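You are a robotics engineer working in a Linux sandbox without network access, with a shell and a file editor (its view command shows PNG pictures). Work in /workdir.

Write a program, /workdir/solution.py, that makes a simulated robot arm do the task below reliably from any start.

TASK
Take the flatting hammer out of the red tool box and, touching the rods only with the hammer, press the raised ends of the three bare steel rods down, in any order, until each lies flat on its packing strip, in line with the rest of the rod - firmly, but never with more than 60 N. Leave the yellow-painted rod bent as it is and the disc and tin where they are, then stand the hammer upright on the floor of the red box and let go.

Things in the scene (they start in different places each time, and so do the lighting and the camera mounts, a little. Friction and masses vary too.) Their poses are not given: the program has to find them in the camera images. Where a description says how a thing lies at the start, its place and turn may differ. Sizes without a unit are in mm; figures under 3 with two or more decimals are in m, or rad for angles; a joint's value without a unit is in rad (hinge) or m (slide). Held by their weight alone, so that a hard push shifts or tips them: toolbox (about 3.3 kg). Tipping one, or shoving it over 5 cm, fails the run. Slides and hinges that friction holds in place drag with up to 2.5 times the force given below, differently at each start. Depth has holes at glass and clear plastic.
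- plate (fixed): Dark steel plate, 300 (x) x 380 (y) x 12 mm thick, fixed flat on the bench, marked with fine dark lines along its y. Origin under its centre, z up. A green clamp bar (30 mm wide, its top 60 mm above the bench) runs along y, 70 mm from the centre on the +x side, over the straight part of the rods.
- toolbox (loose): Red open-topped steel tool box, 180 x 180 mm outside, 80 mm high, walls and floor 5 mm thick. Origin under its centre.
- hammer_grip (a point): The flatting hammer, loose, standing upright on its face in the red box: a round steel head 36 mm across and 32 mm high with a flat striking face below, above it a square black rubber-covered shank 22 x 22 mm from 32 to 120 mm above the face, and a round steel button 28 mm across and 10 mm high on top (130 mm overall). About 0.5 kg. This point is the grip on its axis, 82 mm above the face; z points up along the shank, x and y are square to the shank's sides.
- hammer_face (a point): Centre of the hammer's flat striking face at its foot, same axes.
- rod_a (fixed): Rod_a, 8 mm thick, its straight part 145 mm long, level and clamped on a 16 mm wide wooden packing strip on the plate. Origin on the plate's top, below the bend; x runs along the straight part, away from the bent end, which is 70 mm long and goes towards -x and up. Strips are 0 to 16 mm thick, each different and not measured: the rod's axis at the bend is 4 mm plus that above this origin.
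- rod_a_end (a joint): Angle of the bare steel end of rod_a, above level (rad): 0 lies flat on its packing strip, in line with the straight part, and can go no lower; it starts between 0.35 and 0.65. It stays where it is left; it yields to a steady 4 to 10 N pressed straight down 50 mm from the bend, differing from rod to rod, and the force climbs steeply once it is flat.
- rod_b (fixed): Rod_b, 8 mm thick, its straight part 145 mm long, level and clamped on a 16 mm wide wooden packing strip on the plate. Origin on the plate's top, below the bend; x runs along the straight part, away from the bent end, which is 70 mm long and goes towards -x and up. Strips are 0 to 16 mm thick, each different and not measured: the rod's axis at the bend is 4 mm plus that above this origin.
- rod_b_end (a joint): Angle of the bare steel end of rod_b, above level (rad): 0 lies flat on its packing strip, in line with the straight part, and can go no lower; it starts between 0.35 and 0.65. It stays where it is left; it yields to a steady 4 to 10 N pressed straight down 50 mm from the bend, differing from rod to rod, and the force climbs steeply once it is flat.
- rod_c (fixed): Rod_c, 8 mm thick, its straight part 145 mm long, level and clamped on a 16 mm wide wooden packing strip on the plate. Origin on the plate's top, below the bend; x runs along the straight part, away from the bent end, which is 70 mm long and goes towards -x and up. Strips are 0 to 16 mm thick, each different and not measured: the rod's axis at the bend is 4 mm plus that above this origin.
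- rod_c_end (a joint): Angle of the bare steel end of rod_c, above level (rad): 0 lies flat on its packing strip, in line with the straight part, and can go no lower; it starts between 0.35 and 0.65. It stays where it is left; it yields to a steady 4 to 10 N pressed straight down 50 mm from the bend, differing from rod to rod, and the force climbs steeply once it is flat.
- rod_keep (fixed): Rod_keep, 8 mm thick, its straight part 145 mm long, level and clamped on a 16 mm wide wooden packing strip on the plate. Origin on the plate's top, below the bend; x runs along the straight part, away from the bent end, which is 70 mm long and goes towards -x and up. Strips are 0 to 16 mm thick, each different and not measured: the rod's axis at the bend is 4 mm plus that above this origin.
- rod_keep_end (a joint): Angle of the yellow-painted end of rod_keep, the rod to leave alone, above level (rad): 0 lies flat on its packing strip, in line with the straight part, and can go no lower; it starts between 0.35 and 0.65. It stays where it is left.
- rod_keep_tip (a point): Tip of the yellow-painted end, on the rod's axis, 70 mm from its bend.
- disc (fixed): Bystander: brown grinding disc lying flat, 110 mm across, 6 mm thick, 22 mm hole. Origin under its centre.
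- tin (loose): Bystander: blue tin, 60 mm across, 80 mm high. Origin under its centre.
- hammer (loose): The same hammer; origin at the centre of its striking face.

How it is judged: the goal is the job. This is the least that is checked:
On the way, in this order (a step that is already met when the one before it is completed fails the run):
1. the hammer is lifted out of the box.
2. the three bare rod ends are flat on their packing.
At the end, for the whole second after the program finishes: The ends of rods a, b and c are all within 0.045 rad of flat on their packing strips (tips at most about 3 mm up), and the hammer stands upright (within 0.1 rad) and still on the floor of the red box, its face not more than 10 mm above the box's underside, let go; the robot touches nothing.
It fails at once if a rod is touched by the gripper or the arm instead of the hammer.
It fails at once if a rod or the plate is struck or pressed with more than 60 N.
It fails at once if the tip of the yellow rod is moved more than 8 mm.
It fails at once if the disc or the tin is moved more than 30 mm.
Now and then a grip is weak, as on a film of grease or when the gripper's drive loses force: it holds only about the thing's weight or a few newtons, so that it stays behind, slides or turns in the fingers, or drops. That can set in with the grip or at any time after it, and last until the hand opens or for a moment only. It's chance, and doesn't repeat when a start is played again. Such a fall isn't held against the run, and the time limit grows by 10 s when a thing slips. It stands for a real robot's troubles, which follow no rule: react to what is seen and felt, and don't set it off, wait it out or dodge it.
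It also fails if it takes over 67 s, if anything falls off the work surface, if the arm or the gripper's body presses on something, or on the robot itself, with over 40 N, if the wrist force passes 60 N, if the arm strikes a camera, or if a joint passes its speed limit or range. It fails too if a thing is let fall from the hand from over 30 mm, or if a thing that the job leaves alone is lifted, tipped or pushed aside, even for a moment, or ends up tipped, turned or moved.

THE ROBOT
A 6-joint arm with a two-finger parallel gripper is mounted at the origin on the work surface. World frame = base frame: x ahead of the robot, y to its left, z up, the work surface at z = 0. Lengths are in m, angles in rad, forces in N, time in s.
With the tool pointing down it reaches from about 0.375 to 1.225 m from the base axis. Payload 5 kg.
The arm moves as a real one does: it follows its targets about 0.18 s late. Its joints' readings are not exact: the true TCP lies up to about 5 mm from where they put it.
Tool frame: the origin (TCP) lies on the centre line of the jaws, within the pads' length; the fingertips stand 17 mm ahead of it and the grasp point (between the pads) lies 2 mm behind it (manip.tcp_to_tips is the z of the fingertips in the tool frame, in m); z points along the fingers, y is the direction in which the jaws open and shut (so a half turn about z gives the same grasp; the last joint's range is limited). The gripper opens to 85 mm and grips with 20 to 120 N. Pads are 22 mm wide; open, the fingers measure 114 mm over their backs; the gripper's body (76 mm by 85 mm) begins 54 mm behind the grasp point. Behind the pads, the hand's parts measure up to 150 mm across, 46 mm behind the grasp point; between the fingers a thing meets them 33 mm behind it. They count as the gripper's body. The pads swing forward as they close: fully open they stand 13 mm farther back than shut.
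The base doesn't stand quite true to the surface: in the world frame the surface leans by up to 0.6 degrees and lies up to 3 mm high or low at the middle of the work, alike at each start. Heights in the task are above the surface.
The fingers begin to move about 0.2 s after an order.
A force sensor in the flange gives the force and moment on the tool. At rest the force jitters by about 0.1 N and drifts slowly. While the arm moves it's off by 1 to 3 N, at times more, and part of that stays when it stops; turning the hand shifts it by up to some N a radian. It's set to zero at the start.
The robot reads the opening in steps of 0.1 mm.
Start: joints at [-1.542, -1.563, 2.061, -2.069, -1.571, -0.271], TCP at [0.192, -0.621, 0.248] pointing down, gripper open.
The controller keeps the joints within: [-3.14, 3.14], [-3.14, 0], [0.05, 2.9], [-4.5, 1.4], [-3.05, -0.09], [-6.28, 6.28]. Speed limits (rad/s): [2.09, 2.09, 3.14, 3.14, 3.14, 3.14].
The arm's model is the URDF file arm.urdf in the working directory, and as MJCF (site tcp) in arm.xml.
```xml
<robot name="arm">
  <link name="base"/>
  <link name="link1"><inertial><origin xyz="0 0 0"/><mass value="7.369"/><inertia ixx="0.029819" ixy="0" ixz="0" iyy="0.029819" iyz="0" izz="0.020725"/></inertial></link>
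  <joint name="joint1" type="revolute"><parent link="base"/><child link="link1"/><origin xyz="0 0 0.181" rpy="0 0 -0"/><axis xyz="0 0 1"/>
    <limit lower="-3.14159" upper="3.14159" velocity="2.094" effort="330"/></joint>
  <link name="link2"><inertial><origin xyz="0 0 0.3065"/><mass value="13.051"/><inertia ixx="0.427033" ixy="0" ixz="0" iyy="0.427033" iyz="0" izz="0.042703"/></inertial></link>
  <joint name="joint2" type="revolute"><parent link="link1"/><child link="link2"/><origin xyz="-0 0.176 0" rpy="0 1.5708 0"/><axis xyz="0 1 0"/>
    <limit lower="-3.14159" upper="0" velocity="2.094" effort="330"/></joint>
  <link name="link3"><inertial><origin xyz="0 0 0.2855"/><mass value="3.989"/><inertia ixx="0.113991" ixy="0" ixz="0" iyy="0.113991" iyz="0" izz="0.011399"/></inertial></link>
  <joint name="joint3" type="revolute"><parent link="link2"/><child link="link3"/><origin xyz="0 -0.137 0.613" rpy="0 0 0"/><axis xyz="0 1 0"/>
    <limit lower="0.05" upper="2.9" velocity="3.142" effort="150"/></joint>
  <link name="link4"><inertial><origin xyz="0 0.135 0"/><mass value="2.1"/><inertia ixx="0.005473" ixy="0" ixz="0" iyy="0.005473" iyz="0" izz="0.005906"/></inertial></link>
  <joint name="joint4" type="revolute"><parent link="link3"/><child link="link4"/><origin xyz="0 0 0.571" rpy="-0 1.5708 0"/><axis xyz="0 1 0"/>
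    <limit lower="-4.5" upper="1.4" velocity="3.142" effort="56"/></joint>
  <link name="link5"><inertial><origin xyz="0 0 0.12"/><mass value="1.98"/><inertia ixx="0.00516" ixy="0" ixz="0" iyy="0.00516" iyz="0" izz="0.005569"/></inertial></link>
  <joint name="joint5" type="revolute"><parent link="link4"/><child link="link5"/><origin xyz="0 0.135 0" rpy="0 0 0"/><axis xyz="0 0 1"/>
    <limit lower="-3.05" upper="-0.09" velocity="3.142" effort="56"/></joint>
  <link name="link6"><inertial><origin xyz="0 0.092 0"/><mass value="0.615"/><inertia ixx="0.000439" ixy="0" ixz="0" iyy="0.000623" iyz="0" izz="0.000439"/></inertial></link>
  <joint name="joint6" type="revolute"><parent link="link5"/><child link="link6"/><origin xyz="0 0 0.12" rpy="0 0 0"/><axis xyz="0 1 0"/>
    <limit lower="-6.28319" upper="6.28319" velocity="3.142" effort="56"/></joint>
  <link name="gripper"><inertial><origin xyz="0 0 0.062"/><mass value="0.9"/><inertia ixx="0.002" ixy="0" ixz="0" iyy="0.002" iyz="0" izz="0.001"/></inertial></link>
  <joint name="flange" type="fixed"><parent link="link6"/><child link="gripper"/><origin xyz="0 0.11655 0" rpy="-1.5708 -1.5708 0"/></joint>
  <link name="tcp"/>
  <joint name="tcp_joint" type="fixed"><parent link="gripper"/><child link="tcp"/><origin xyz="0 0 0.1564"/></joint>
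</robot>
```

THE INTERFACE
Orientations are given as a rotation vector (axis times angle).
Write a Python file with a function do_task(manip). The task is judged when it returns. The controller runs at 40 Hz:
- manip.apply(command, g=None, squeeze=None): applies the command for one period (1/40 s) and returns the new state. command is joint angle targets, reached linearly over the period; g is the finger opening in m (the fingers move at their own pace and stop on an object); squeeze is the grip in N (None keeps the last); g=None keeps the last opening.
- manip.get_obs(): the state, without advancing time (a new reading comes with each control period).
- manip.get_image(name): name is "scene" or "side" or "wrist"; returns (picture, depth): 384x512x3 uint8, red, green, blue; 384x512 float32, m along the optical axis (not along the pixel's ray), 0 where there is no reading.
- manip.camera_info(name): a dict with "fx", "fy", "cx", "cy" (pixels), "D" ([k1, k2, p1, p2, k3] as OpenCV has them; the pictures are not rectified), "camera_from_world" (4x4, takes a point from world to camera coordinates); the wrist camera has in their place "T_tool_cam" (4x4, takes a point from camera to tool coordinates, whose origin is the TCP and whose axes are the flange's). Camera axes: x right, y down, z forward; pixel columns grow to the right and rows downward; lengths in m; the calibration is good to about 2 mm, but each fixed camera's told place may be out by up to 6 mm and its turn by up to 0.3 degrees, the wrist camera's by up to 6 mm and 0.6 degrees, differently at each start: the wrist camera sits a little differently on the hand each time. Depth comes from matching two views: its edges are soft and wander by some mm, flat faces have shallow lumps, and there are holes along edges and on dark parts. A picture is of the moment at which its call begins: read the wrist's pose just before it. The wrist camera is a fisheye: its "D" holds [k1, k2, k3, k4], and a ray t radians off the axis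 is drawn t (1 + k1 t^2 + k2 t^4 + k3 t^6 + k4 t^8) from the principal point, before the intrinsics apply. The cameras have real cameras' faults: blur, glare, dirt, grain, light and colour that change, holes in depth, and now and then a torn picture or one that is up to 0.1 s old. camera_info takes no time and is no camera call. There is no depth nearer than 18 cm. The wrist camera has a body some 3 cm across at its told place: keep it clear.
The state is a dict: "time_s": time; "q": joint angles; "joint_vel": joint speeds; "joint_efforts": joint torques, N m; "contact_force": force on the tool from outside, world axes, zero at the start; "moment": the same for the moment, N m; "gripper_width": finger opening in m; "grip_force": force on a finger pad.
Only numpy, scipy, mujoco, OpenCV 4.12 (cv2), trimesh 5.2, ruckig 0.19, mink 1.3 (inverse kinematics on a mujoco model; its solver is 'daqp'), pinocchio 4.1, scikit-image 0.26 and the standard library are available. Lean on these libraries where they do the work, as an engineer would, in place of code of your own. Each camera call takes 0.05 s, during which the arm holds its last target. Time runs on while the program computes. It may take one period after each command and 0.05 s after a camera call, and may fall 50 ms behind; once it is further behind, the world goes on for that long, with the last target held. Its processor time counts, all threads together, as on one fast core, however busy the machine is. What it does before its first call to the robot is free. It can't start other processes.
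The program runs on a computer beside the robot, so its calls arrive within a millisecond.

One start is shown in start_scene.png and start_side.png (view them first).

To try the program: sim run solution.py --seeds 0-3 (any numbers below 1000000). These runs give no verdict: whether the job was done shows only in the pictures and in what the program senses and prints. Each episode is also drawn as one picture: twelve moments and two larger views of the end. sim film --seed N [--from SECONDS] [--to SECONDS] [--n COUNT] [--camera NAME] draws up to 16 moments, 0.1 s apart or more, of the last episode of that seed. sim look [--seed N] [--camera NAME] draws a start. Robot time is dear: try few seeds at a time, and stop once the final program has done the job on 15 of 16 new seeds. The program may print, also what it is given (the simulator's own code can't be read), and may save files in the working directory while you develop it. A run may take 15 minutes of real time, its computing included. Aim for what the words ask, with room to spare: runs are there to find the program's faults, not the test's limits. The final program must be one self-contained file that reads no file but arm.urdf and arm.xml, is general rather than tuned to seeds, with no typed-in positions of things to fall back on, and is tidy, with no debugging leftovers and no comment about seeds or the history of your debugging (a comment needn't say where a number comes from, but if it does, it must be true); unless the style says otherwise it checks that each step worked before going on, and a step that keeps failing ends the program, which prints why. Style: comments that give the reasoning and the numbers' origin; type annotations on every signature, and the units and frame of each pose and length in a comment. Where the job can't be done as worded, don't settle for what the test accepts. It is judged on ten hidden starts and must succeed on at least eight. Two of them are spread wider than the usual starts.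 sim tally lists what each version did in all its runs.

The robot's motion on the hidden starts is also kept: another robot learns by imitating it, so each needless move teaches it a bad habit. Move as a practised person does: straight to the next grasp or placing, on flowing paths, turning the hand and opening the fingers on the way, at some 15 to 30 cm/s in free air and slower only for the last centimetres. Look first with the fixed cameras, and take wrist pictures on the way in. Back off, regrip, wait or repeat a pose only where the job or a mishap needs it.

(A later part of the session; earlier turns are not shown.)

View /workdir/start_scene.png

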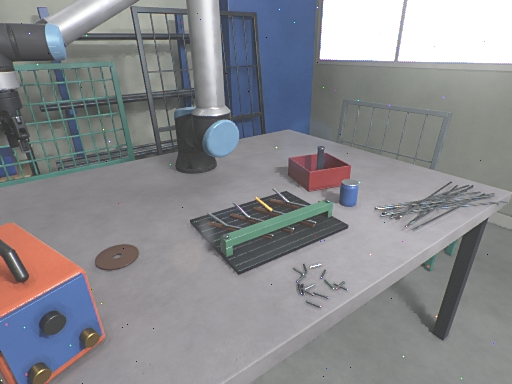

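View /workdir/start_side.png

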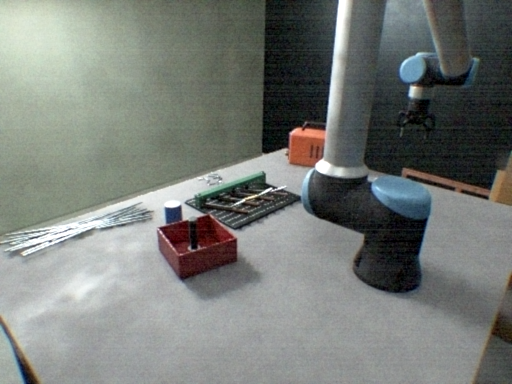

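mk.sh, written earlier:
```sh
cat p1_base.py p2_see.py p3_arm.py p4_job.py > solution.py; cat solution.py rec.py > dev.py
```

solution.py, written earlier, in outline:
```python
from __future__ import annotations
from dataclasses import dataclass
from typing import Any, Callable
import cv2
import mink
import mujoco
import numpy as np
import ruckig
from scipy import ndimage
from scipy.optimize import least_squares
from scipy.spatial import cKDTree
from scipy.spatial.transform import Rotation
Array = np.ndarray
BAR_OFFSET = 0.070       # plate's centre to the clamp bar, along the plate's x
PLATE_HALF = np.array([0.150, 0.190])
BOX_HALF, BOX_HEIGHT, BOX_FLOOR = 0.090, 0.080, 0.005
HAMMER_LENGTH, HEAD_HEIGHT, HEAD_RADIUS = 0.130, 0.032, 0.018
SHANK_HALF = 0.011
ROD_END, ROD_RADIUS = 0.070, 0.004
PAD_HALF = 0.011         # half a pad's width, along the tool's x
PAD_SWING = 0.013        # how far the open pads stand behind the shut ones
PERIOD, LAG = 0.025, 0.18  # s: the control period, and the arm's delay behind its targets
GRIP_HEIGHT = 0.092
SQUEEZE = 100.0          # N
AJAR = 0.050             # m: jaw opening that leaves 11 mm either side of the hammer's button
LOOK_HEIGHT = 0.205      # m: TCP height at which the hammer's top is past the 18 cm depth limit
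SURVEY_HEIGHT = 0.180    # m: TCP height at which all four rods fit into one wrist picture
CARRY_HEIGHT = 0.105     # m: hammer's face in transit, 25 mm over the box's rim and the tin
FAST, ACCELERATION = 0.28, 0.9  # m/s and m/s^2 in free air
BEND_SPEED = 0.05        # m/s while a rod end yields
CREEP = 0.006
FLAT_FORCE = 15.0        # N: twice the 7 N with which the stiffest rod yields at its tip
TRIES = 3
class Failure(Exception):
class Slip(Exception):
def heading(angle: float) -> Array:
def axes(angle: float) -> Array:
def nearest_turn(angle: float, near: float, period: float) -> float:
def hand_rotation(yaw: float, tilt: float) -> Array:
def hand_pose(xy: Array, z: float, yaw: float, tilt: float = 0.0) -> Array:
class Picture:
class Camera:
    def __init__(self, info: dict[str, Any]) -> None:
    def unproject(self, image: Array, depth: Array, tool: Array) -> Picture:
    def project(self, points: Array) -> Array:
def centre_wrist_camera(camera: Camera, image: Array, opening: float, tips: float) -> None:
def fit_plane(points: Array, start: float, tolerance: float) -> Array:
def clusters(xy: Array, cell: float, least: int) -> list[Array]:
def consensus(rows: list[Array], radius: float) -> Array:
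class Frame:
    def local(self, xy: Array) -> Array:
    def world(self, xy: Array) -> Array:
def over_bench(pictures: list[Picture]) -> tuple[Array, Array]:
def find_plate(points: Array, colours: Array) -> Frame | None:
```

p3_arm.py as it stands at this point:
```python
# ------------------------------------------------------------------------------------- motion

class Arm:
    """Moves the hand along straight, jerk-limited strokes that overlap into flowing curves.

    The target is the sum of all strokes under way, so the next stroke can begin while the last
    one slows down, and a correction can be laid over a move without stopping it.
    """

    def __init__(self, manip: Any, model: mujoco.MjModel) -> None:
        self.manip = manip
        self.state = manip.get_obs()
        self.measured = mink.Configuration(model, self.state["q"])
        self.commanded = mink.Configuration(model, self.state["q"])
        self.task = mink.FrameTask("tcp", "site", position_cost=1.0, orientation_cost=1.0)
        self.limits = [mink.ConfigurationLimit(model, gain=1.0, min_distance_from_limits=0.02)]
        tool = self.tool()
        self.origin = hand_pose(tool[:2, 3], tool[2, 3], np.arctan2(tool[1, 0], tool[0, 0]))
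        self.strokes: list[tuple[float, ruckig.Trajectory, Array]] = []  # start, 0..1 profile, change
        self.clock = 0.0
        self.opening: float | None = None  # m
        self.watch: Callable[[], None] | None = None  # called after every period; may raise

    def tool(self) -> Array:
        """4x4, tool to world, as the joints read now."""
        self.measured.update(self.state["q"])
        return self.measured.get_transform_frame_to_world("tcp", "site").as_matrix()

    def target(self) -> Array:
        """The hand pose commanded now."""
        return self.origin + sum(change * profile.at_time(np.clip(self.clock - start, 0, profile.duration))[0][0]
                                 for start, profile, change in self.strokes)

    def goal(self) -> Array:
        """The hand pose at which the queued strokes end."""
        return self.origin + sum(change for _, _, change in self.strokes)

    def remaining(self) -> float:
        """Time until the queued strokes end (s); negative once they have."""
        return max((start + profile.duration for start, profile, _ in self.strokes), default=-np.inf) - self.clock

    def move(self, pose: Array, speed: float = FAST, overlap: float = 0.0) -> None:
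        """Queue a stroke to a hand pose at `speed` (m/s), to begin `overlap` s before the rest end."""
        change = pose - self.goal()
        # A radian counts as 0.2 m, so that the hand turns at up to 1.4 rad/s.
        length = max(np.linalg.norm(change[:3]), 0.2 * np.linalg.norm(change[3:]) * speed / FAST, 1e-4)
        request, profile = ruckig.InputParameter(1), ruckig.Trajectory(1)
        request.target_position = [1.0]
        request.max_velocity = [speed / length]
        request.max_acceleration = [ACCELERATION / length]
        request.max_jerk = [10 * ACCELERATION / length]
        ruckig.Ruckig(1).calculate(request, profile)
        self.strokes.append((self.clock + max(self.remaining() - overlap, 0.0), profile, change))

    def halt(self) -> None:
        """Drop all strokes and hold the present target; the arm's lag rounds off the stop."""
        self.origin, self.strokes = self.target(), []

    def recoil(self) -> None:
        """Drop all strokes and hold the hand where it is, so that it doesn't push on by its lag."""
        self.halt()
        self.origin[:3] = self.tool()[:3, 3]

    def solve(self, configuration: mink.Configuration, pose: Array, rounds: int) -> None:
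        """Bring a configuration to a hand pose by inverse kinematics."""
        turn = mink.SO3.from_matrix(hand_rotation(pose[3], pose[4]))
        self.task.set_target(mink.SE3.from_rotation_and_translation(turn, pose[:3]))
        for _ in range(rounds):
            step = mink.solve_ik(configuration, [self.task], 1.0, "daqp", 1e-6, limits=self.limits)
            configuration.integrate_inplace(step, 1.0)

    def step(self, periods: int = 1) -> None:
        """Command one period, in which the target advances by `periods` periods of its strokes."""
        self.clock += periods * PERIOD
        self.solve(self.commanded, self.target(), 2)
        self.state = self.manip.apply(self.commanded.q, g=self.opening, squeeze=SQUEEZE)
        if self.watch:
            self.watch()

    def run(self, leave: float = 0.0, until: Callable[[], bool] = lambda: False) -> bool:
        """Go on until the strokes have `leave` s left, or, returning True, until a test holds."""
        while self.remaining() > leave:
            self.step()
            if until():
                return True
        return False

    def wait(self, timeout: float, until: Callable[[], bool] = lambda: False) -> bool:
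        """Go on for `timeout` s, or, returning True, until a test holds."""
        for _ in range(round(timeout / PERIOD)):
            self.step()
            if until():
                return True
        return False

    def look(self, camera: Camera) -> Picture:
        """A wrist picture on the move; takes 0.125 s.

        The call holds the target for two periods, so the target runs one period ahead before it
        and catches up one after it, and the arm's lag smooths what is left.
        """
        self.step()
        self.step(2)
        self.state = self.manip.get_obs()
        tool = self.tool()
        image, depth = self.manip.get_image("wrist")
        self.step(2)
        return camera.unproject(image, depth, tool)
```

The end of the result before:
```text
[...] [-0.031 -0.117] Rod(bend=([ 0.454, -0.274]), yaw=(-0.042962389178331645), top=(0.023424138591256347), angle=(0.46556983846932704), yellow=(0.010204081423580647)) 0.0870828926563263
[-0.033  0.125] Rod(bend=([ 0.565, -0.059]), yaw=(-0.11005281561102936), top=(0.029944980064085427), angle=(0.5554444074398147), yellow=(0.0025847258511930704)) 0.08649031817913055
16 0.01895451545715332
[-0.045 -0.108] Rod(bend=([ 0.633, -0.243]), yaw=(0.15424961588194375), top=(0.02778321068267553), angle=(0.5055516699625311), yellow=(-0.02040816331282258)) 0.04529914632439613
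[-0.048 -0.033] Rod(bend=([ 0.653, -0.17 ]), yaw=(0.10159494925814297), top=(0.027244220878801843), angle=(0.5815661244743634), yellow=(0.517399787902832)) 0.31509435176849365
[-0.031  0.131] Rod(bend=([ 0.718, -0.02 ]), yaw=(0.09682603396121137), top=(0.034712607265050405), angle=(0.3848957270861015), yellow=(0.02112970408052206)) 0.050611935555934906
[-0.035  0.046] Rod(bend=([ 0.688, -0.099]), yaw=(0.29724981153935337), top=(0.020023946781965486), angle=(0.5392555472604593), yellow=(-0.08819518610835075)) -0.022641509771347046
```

```bash
cd /workdir; python - <<'E'
s=open('p3_arm.py').read()
s=s.replace('''    def step(self, periods: int = 1) -> None:
        """Command one period, in which the target advances by `periods` periods of its strokes."""
        self.clock += periods * PERIOD
''','''    def step(self) -> None:
        """Command one period."""
        self.clock += 2 * PERIOD if self.hurry else PERIOD
        self.hurry = False
''').replace('''        self.step()
        self.step(2)
''','''        self.step()
        self.step()
        self.hurry = True
        self.step()
''').replace('''        self.step(2)
        return''','''        self.hurry = True
        return''').replace('''        self.clock = 0.0
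''','''        self.clock = 0.0    # s along the strokes
        self.hurry = False  # whether the next period covers two periods of the strokes
''')
open('p3_arm.py','w').write(s)
E
sh mk.sh; sim run dev.py --seeds 0-3 | cut -c1-200
```

```text
seed 0: ran (21.33 s, 0.08 s of it while the program computed)
  peaks (forces smoothed over 0.04 s; joint_speed as a share of its limit): {'wrist_N': 19.13, 'joint_speed': 0.31}
  printed:
    32 [0.1  0.52 0.16 0.1 ] [0.   0.11 0.02 0.  ]
    [[0.5577 0.3159 0.1379 1.1514]
     [0.558  0.3169 0.1376 1.1495]]
      angles [0.388, 0.554, 0.462, 0.554]
      angles [0.382, 0.563, 0.471, 0.557]
      angles [0.382, 0.558, 0.754, 0.548]
    press True 1.2 10.15
      angles [0.388, 0.564, -0.017, 0.562]
      angles [0.388, 0.561, -0.011, 0.555]
      angles [0.384, 0.563, -0.003, 0.551]
    press True 24.3 12.25
      angles [0.791, 0.548, -0.007, 0.555]
      angles [0.274, 0.566, -0.009, 0.554]
      angles [0.276, 0.561, -0.003, 0.563]
    press True -1.7 15.5
      angles [0.277, 0.557, -0.013, -0.01]
      angles [0.273, 0.566, -0.01, -0.008]
      angles [0.277, 0.55, -0.012, -0.001]
    down True 0.0003436999537679841
    [0.5739613  0.30219231 0.13728139 1.52077359] [0.5744809  0.30185306]
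    data/run_14459232895.pkl 
seed 1: ran (23.07 s, 0.05 s of it while the program computed)
  peaks (forces smoothed over 0.04 s; joint_speed as a share of its limit): {'wrist_N': 17.06, 'joint_speed': 0.46}
  printed:
    31 [ 0.82  0.01 -0.11  0.06] [ 0.52 -0.04 -0.08  0.01]
    [[0.5503 0.4413 0.1385 0.5029]
     [0.5507 0.4413 0.1384 0.5403]
     [0.5507 0.4413 0.1383 0.5706]
     [0.5508 0.4417 0.1382 0.5427]
     [0.5508 0.4419 0.1382 0.5506]
     [0.5507 0.4424 0.1382 0.547 ]
     [0.5508 0.4427 0.1382 0.5396]]
      angles [0.578, 0.506, 0.535, None]
      angles [0.578, 0.499, 0.534, None]
      angles [0.582, 0.693, 0.541, None]
    press True 0.1 12.12
      angles [None, -0.004, 0.543, 0.387]
      angles [0.588, -0.011, 0.541, 0.381]
      angles [0.581, -0.01, 0.536, 0.385]
    press True 33.5 14.12
      angles [0.58, -0.014, 0.866, 0.386]
      angles [0.582, -0.012, 0.432, 0.386]
      angles [0.588, -0.007, 0.428, 0.384]
    press True -0.9 17.0
      angles [0.581, -0.011, 0.424, -0.017]
      angles [0.587, -0.018, 0.428, -0.012]
      angles [0.579, -0.016, 0.433, -0.007]
    down True 6.285080466877924e-06
    [0.51720067 0.4014574  0.13786065 0.12473654] [0.51651278 0.40101819]
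    data/run_14460824034.pkl 
seed 2: ran (22.82 s)
  peaks (forces smoothed over 0.04 s; joint_speed as a share of its limit): {'wrist_N': 17.16, 'joint_speed': 0.43}
  printed:
    32 [0.1  0.12 0.08 0.6 ] [0.05 0.03 0.03 0.32]
    [[0.5306 0.3806 0.1364 1.0918]
     [0.5305 0.3807 0.1364 1.0456]
     [0.5311 0.381  0.1365 1.0754]]
      angles [0.416, 0.614, 0.559, 0.612]
      angles [0.413, 0.625, 0.565, 0.609]
      angles [0.414, 0.679, 0.562, 0.609]
    press True -1.0 10.72
      angles [0.417, 0.83, 0.565, 0.603]
      angles [0.413, 0.317, 0.56, 0.6]
      angles [0.415, -0.012, 0.559, 0.611]
    press True -1.1 13.9
      angles [0.415, -0.017, 0.331, 0.603]
      angles [0.413, -0.013, -0.011, 0.611]
      angles [0.411, -0.016, -0.01, 0.604]
    press True -1.0 16.9
      angles [-0.009, -0.009, -0.006, 0.603]
      angles [-0.011, -0.01, -0.004, 0.598]
      angles [-0.011, -0.009, -0.011, 0.602]
    down True 0.00015586913507295574
    [0.54189837 0.34439942 0.13662364 0.46982013] [0.54299586 0.3453899 ]
    data/run_14459974458.pkl 
seed 3: ran (19.75 s)
  peaks (forces smoothed over 0.04 s; joint_speed as a share of its limit): {'wrist_N': 54.43, 'joint_speed': 0.39}
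  printed:
    37 [0.04 0.03 0.68 0.03] [0.   0.   0.35 0.01]
    [[0.4039 0.3386 0.1374 0.9567]
     [0.4036 0.3388 0.137  0.9176]
     [0.4035 0.3391 0.1368 1.0052]
     [0.4037 0.3393 0.1366 0.98  ]
     [0.4034 0.3396 0.1364 0.9548]
     [0.4034 0.34   0.1362 0.9489]]
      angles [0.371, 0.538, 0.624, 0.46]
      angles [0.592, 0.545, 0.622, 0.463]
      angles [0.788, 0.545, 0.622, 0.461]
    press True 8.2 10.38
      angles [-0.004, 0.546, 0.623, 0.459]
      angles [-0.013, 0.543, 0.624, 0.457]
      angles [-0.014, 0.908, 0.62, 0.461]
    press True 43.0 11.95
      angles [-0.0, 0.811, 0.618, 0.456]
      angles [-0.009, 0.437, 0.617, 0.458]
      angles [-0.004, 0.437, 0.618, 0.459]
    press True 7.6 14.0
      angles [-0.006, 0.435, 0.615, 0.118]
      angles [-0.014, 0.436, 0.62, 0.569]
      angles [-0.006, 0.444, 0.609, -0.015]
    down True 0.009088389371117722
    [0.43084083 0.33330069 0.13610236 0.86878717] [0.42996743 0.33252979]
    data/run_14463121708.pkl WEAK at 6.47
seed 0 drawn, picture: /workdir/pics/film_22_0.png
seed 1 drawn, picture: /workdir/pics/film_22_1.png
seed 2 drawn, picture: /workdir/pics/film_22_2.png
seed 3 drawn, picture: /workdir/pics/film_22_3.png
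4 run
```

```bash
cd /workdir; cat > tr.py <<'E'
import sys,pickle,numpy as np,mujoco
np.set_printoptions(precision=1,suppress=True,linewidth=200,floatmode='fixed')
m=mujoco.MjModel.from_xml_path('arm.xml');md=mujoco.MjData(m)
def fk(q):
    md.qpos[:]=q;mujoco.mj_kinematics(m,md);T=np.eye(4);T[:3,:3]=md.site_xmat[0].reshape(3,3);T[:3,3]=md.site_xpos[0];return T
if __name__=='__main__':
  d=pickle.load(open(sys.argv[1],'rb'));a,b=map(float,sys.argv[2:4]);st=int(sys.argv[4]) if len(sys.argv)>4 else 1
  for q,g,o in [l for l in d['log'] if a<=l[2]['time_s']<=b][::st]:
    print('%.3f'%o['time_s'],'%.1f'%(fk(q)[2,3]*1000),fk(o['q'])[:3,3]*1000,o['contact_force'],g,'%.1f %.0f'%(o['gripper_width']*1000,o['grip_force']))
E
python tr.py data/run_14460824034.pkl 13.6 14.4; echo; python tr.py data/run_14463121708.pkl 5.7 8 2; echo;  python tr.py data/run_14463121708.pkl 9.3 10.8 2
```

View /workdir/pics/film_22_3.png

```text
13.600 159.7 [ 632.1 -125.3  172.6] [ 1.7  7.9 -4.0] 0.0 20.7 98
13.675 157.0 [ 634.6 -120.1  168.1] [ 1.7  7.6 -5.0] 0.0 20.7 98
13.700 156.4 [ 635.0 -119.0  166.3] [ 1.1  7.6 -6.3] 0.0 20.7 98
13.725 156.0 [ 635.4 -118.1  164.6] [ 1.2  7.9 -5.7] 0.0 20.7 98
13.750 155.5 [ 635.7 -117.4  163.0] [ 1.9  7.5 -5.1] 0.0 20.7 98
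13.775 154.8 [ 635.9 -116.9  161.6] [ 1.8  7.4 -5.8] 0.0 20.7 98
13.800 153.7 [ 636.0 -116.5  160.3] [ 1.7  7.0 -5.7] 0.0 20.7 98
13.825 152.6 [ 636.1 -116.2  159.1] [ 1.7  7.6 -6.1] 0.0 20.7 98
13.850 151.4 [ 636.1 -116.0  158.0] [ 1.4  7.9 -5.7] 0.0 20.7 98
13.875 150.2 [ 636.1 -115.9  157.0] [ 1.7  7.2 -4.8] 0.0 20.7 98
13.900 149.0 [ 636.0 -115.8  156.0] [ 1.2  7.6 -5.0] 0.0 20.7 98
13.925 147.8 [ 635.8 -115.8  154.9] [ 1.2  7.6 -5.2] 0.0 20.7 98
13.950 146.6 [ 635.6 -115.9  153.9] [ 0.9  7.3 -4.8] 0.0 20.7 98
13.975 145.5 [ 635.4 -115.9  152.8] [ 1.7  7.3 -4.3] 0.0 20.7 98
14.000 144.3 [ 635.1 -115.9  151.7] [ 1.5  7.1 -4.7] 0.0 20.7 98
14.025 143.1 [ 634.8 -116.0  150.5] [ 1.4  6.8 -5.2] 0.0 20.7 98
14.050 141.9 [ 634.5 -116.1  149.4] [ 1.5  7.0 -4.3] 0.0 20.7 98
14.075 140.7 [ 634.2 -116.1  148.2] [ 1.3  7.7 -4.6] 0.0 20.7 98
14.100 139.5 [ 633.8 -116.2  147.1] [0.6 8.2 0.9] 0.0 20.7 98
14.125 138.3 [ 633.7 -116.4  146.2] [ 0.2  9.0 10.5] 0.0 20.7 100
14.150 138.3 [ 633.5 -116.6  145.3] [-1.3  8.9 11.8] 0.0 20.7 100
14.175 138.3 [ 633.3 -116.8  144.4] [-1.0  6.7 11.8] 0.0 20.7 100
14.200 138.3 [ 633.0 -117.0  143.4] [-1.1  5.9 11.2] 0.0 20.7 100
14.225 138.3 [ 632.8 -117.2  142.6] [-1.5  5.5 10.9] 0.0 20.7 100
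14.250 138.4 [ 632.5 -117.3  141.8] [-1.6  5.0 10.9] 0.0 20.7 100
14.275 138.5 [ 632.3 -117.4  141.2] [-2.0  5.2 10.1] 0.0 20.7 100
14.300 139.0 [ 632.1 -117.4  140.7] [-1.6  5.2  9.6] 0.0 20.7 100
14.325 139.8 [ 632.0 -117.5  140.3] [-1.5  5.7  9.6] 0.0 20.7 100
14.350 141.3 [ 631.9 -117.5  140.0] [-1.1  5.3  9.2] 0.0 20.7 100
14.375 143.2 [ 631.8 -117.5  139.9] [-0.9  5.7  8.6] 0.0 20.7 99
14.400 145.7 [ 631.7 -117.5  140.0] [0.3 5.6 5.0] 0.0 20.7 99

5.700 98.7 [403.7 339.1 112.0] [-2.9 -0.2 -0.7] 0.05 50.0 0
5.750 98.7 [403.7 339.1 107.0] [-2.1 -0.8 -0.7] 0.05 50.0 0
5.800 98.7 [403.5 339.1 103.6] [-2.4 -1.3 -1.3] 0.0 50.0 0
5.850 98.7 [403.5 339.1 101.6] [-2.6 -1.0 -1.1] 0.0 50.0 0
5.900 98.7 [403.5 339.1 100.4] [-3.1 -0.7 -0.7] 0.0 50.0 0
5.950 98.7 [403.5 339.1  99.6] [-2.3 -1.1 -0.6] 0.0 50.0 0
6.000 98.7 [403.5 339.1  99.2] [-3.0 -1.0 -0.7] 0.0 44.1 0
6.050 98.7 [403.6 339.1  99.0] [-2.6 -0.9 -0.2] 0.0 36.7 0
6.100 98.7 [403.6 339.2  98.8] [-2.5 -1.0 -0.4] 0.0 29.2 0
6.150 98.7 [403.6 339.2  98.8] [-0.9 -2.4  5.7] 0.0 21.8 14
6.200 98.7 [403.8 339.3  99.0] [-3.1 -1.0  5.1] 0.0 20.7 97
6.250 99.3 [403.8 339.3  99.0] [-3.7 -1.5  5.7] 0.0 20.7 97
6.300 101.6 [403.8 339.3  99.0] [-2.3 -1.0  1.6] 0.0 20.7 97
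6.350 106.1 [403.5 339.2  99.2] [-2.0 -0.0 -7.0] 0.0 20.7 98
6.400 112.8 [403.2 339.0 100.2] [-2.4 -0.7 -8.0] 0.0 20.7 98
6.450 121.8 [403.0 338.9 102.7] [-2.8 -1.3 -6.8] 0.0 21.2 56
6.500 133.0 [403.0 338.9 107.0] [-2.8 -0.8 -6.3] 0.0 21.4 49
6.550 145.5 [402.9 338.9 113.1] [-3.3 -1.2 -9.2] 0.0 20.7 98
6.600 158.1 [403.0 338.9 121.2] [-2.3 -1.0 -6.8] 0.0 20.7 98
6.650 169.9 [403.2 339.0 131.0] [-2.3 -0.1 -8.0] 0.0 20.7 98
6.700 179.8 [403.5 339.1 141.8] [-2.6 -0.2 -7.3] 0.0 20.7 98
6.750 187.3 [403.7 339.2 152.9] [-1.3 -0.1 -5.9] 0.0 20.7 98
6.800 192.7 [403.8 339.3 163.5] [-2.3 -1.4 -6.4] 0.0 20.7 98
6.850 195.8 [403.9 339.3 172.9] [-2.7 -1.0 -6.1] 0.0 20.7 98
6.900 196.9 [403.9 339.2 180.6] [-2.4 -1.0 -5.8] 0.0 20.7 98
6.950 197.0 [403.9 339.0 186.5] [-2.8 -0.2 -5.7] 0.0 20.7 98
7.000 197.0 [404.1 338.0 190.5] [-2.4 -0.3 -5.1] 0.0 20.7 98
7.050 197.0 [404.5 335.9 193.0] [-2.5  0.5 -5.7] 0.0 20.7 98
7.100 197.0 [405.4 332.3 194.5] [-2.7  0.8 -6.4] 0.0 20.7 98
7.150 197.0 [406.8 326.9 195.4] [-2.0  1.2 -7.4] 0.0 20.7 98
7.200 197.0 [408.8 319.6 195.9] [-2.9  0.6 -6.4] 0.0 20.7 98
7.250 197.0 [411.4 310.4 196.2] [-2.7  0.6 -6.4] 0.0 20.7 98
7.300 197.0 [414.5 299.7 196.3] [-2.8  0.2 -7.2] 0.0 20.7 98
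7.350 197.0 [417.8 288.0 196.5] [-3.2 -0.1 -6.5] 0.0 20.7 98
7.400 197.0 [421.4 275.5 196.5] [-2.8 -0.3 -7.2] 0.0 20.7 98
7.450 197.0 [425.0 262.6 196.6] [-2.7 -0.0 -6.0] 0.0 20.7 98
7.500 197.0 [428.7 249.5 196.6] [-1.1 -0.5 -6.2] 0.0 20.7 98
7.550 197.0 [432.4 236.2 196.6] [-2.2 -1.2 -7.6] 0.0 20.7 98
7.600 197.0 [436.1 222.9 196.6] [-3.0 -1.0 -6.1] 0.0 20.7 98
7.650 197.0 [439.9 209.5 196.6] [-2.8 -1.2 -6.1] 0.0 20.7 98
7.700 197.0 [443.6 196.1 196.6] [-2.9 -1.5 -6.6] 0.0 20.7 98
7.750 197.0 [447.3 182.7 196.6] [-2.9 -0.4 -6.6] 0.0 20.7 98
7.800 197.0 [451.1 169.2 196.6] [-3.1 -2.9 -6.1] 0.0 20.7 98
7.850 197.0 [454.8 155.8 196.6] [-3.1 -2.2 -5.8] 0.0 20.7 98
7.900 197.0 [458.5 142.3 196.6] [-3.6 -1.2 -4.9] 0.0 20.7 98
7.950 197.0 [462.2 128.9 196.5] [-3.2 -0.3 -5.7] 0.0 20.7 98
8.000 197.0 [466.0 115.4 196.5] [-3.1 -0.9 -6.3] 0.0 20.7 98

9.350 183.7 [ 565.3 -244.3  195.0] [-2.3 -2.9 -6.0] 0.0 20.7 98
9.400 172.1 [ 567.7 -253.3  192.7] [-2.3 -1.9 -4.1] 0.0 20.7 98
9.500 161.6 [ 571.0 -265.8  183.2] [-1.8 -3.0 -5.2] 0.0 20.7 98
9.600 154.4 [ 572.4 -271.5  170.7] [-2.4 -1.9 -6.6] 0.0 20.7 98
9.650 153.5 [ 572.6 -272.7  165.0] [-2.6 -1.5 -7.5] 0.0 20.7 98
9.700 152.2 [ 572.7 -273.4  160.7] [-2.9 -1.3 -7.0] 0.0 20.7 98
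9.750 149.9 [ 572.7 -273.8  157.4] [-1.8 -0.8 -6.4] 0.0 20.7 98
9.800 147.5 [ 572.7 -274.2  154.9] [-2.6 -0.5 -5.7] 0.0 20.7 98
9.850 145.0 [ 572.8 -274.8  152.9] [-4.6  0.1  6.5] 0.0 20.7 99
9.900 142.6 [ 572.8 -275.4  151.0] [-4.3 -2.0  7.3] 0.0 20.7 99
9.950 140.1 [ 572.6 -275.8  148.8] [-4.0 -2.0  7.1] 0.0 20.7 99
10.000 137.7 [ 572.3 -276.2  146.4] [-4.1 -1.9  5.7] 0.0 20.7 99
10.050 135.3 [ 571.9 -276.5  144.0] [-4.3 -1.6  5.4] 0.0 20.7 99
10.100 132.8 [ 571.5 -276.9  141.6] [-3.1 -1.4  5.5] 0.0 20.7 99
10.150 130.4 [ 571.1 -277.2  139.1] [-3.7 -2.0  5.4] 0.0 20.7 99
10.200 127.9 [ 570.7 -277.5  136.7] [-3.8 -1.7  5.5] 0.0 20.7 99
10.250 125.5 [ 570.3 -277.8  134.3] [-3.1 -1.6  4.7] 0.0 20.7 99
10.300 123.7 [ 570.0 -278.1  131.8] [-2.7 -1.0  5.5] 0.0 20.7 99
10.350 123.2 [ 569.7 -278.3  129.5] [-1.9 -0.1  5.3] 0.0 20.7 99
10.400 123.0 [ 569.6 -278.7  127.8] [-6.3  3.8 29.1] 0.0 20.7 102
10.450 123.0 [ 569.9 -279.3  127.1] [-8.2  4.0 40.7] 0.0 20.7 103
10.500 123.0 [ 570.2 -279.9  126.9] [-8.3  4.0 46.0] 0.0 20.7 104
10.550 123.6 [ 570.4 -280.2  126.7] [-8.0  4.1 47.8] 0.0 20.7 104
10.600 125.9 [ 570.6 -280.4  126.7] [-7.1  3.8 46.9] 0.0 20.7 105
10.650 130.4 [ 570.5 -280.4  126.9] [-5.2  2.9 36.4] 0.0 20.7 103
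10.700 137.1 [ 570.1 -280.0  127.5] [ 1.9 -0.9 14.8] 0.0 20.7 100
10.750 145.7 [ 569.3 -279.5  129.0] [-1.2 -1.3 -7.2] 0.0 20.7 98
10.800 154.9 [ 568.3 -278.6  131.8] [-3.4  0.1 -8.9] 0.0 20.7 98
```

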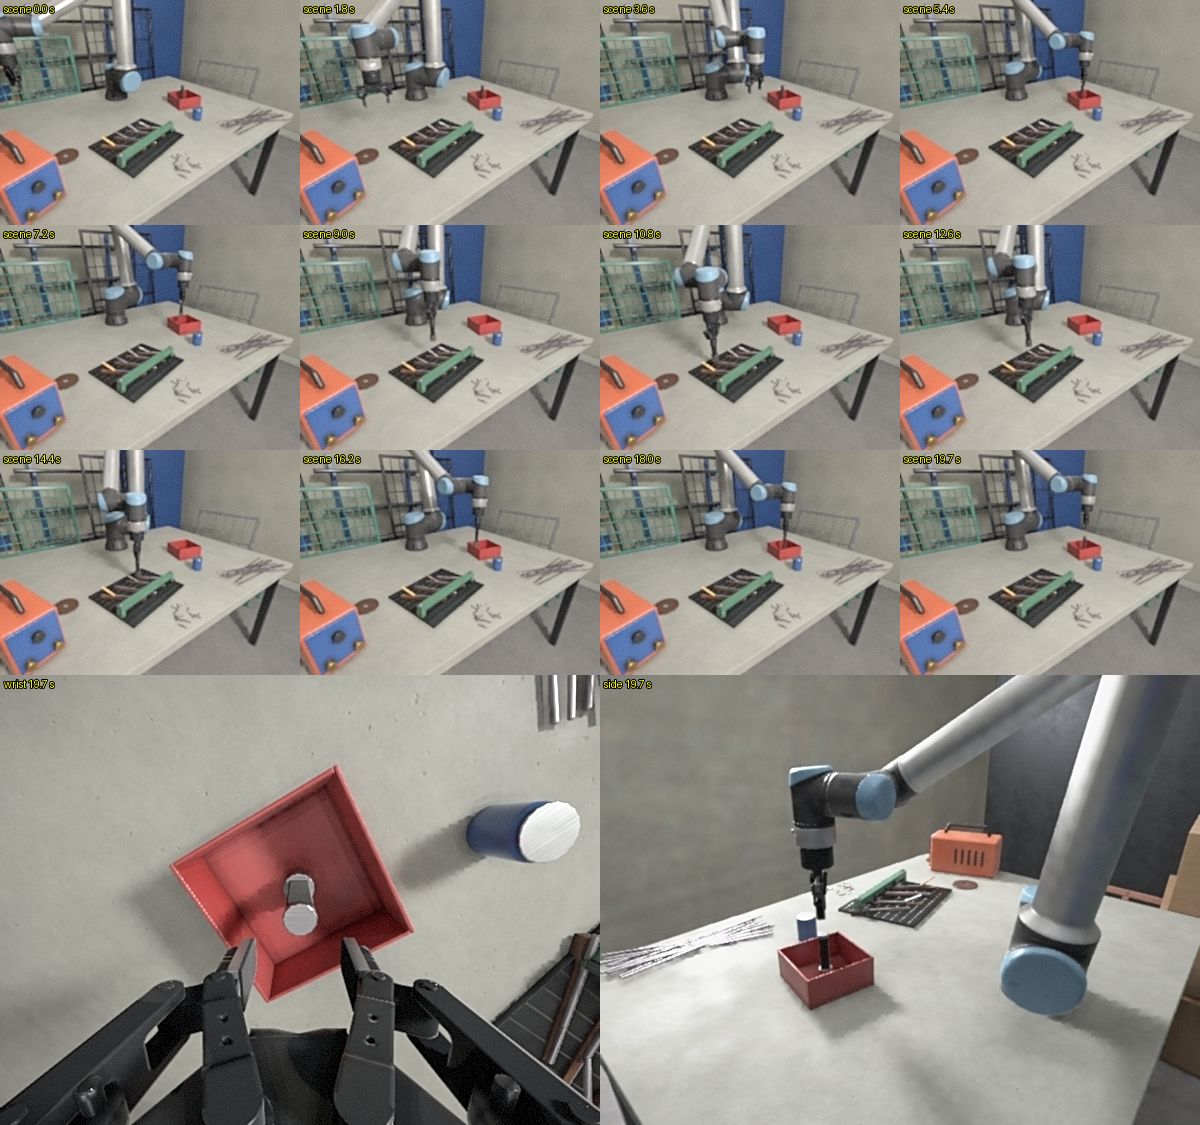

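```bash
cd /workdir; cat > t7.py <<'E'
from solution import *
from tr import fk
import pickle
rows=[]
for f in ('14459974458','14463121708','14459232895'):
    d=pickle.load(open(f'data/run_{f}.pkl','rb'));cam=Camera(d['info']['wrist']);W=[p for p in d['pics'] if p[0]=='wrist'];centre_wrist_camera(cam,W[0][2],.0854,.004)
    H=[p for p in W if p[1]['grip_force']>50];r=[]
    for n,o,im,dep in (H[0],H[2],H[-1]):
        P=cam.unproject(im,dep,np.eye(4)).points*1000;P=P[(abs(P[:,0])<35)&(abs(P[:,1])<30)&(P[:,2]<120)]
        c=np.full((360,600,3),255,np.uint8)
        for p in P:
            col=(0,0,255) if abs(p[1])<8 else (255,0,0)
            cv2.circle(c,(int(150+p[0]*4),int((p[2]-35)*4)),1,col,-1)
            if p[2]<80:cv2.circle(c,(int(450+p[1]*4),int(180-p[0]*4)),1,col,-1)
        cv2.polylines(c,[np.array([[150+x*4,(z-35)*4] for x,z in((11,35),(11,60),(18,60),(18,92),(-18,92),(-18,60))])],False,(0,160,0));cv2.circle(c,(450,180),72,(0,160,0));r.append(c)
    rows.append(np.hstack(r))
cv2.imwrite('v.png',np.vstack(rows))
t=np.array([l[2]['time_s'] for l in d['log']]);p=np.array([fk(l[2]['q'])[:3,3] for l in d['log']]);v=np.linalg.norm(np.diff(p,axis=0),axis=1)/np.diff(t)
print(np.round(v[(t[1:]>1)&(t[1:]<6)]*100).astype(int))
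E
python t7.py
```

View /workdir/v.png

```text
[28 28 28 28 28 28 28 28 28 28 28 28 28 28 28 28 28 28 28 28 28 28 28 28 28 28 28 28 28 28 28 28 28 28 28 28 28 28 28 28 28 28 29 27 26 28 27 27 29 27 27 29 27 27 29 27 27 29 27 26 28 26 26 28 27 26
 27 28 28 28 28 28 28 28 28 28 28 28 28 28 28 28 28 28 29 27 26 29 27 27 29 27 27 29 26 25 25 21 19 16 12 10  9  8  6  6  5  6  7  8 10 12 13 15 16 17 17 18 19 19 19 19 19 19 19 19 18 17 16 14 12 10
  9  7  6  4  3  3  2  2  1  1  1  1  0  0  0  0  2  0  0  0  0  0  0  1  2  3  4  6  8  9 11 13 15 17 19 20 21 22 22]
```

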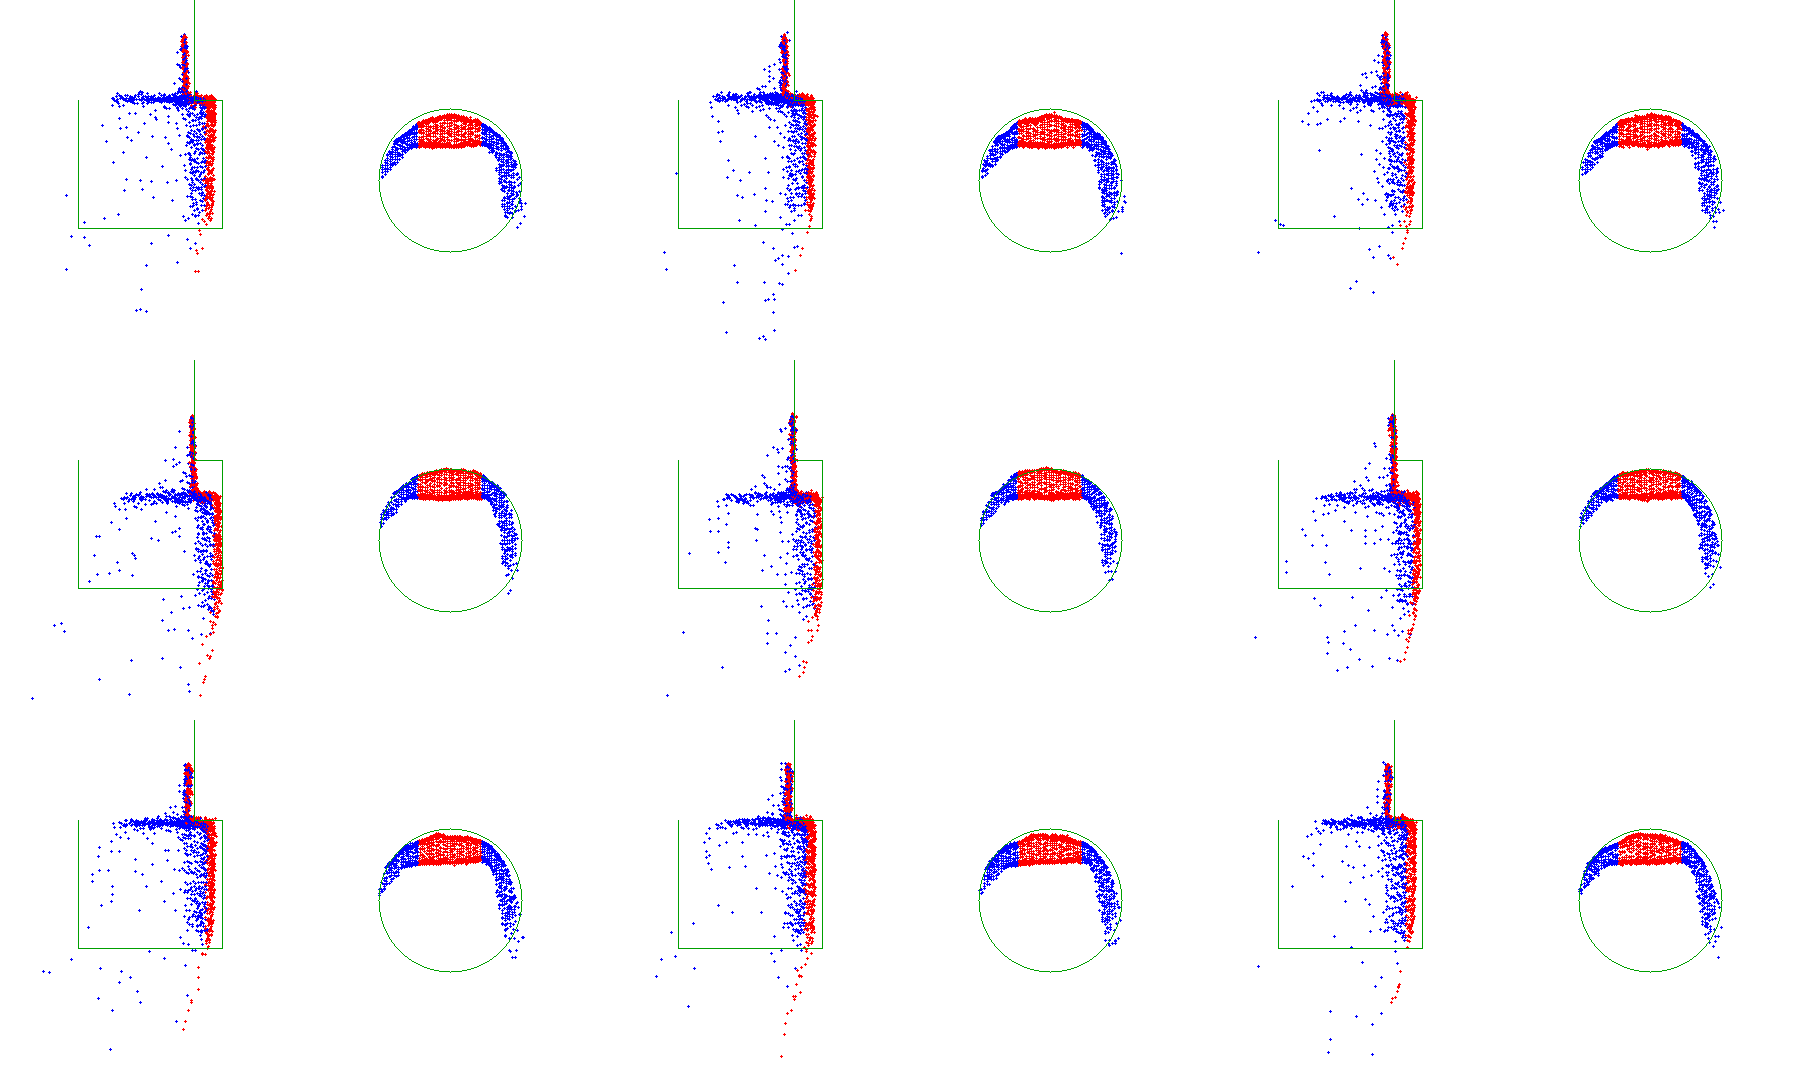

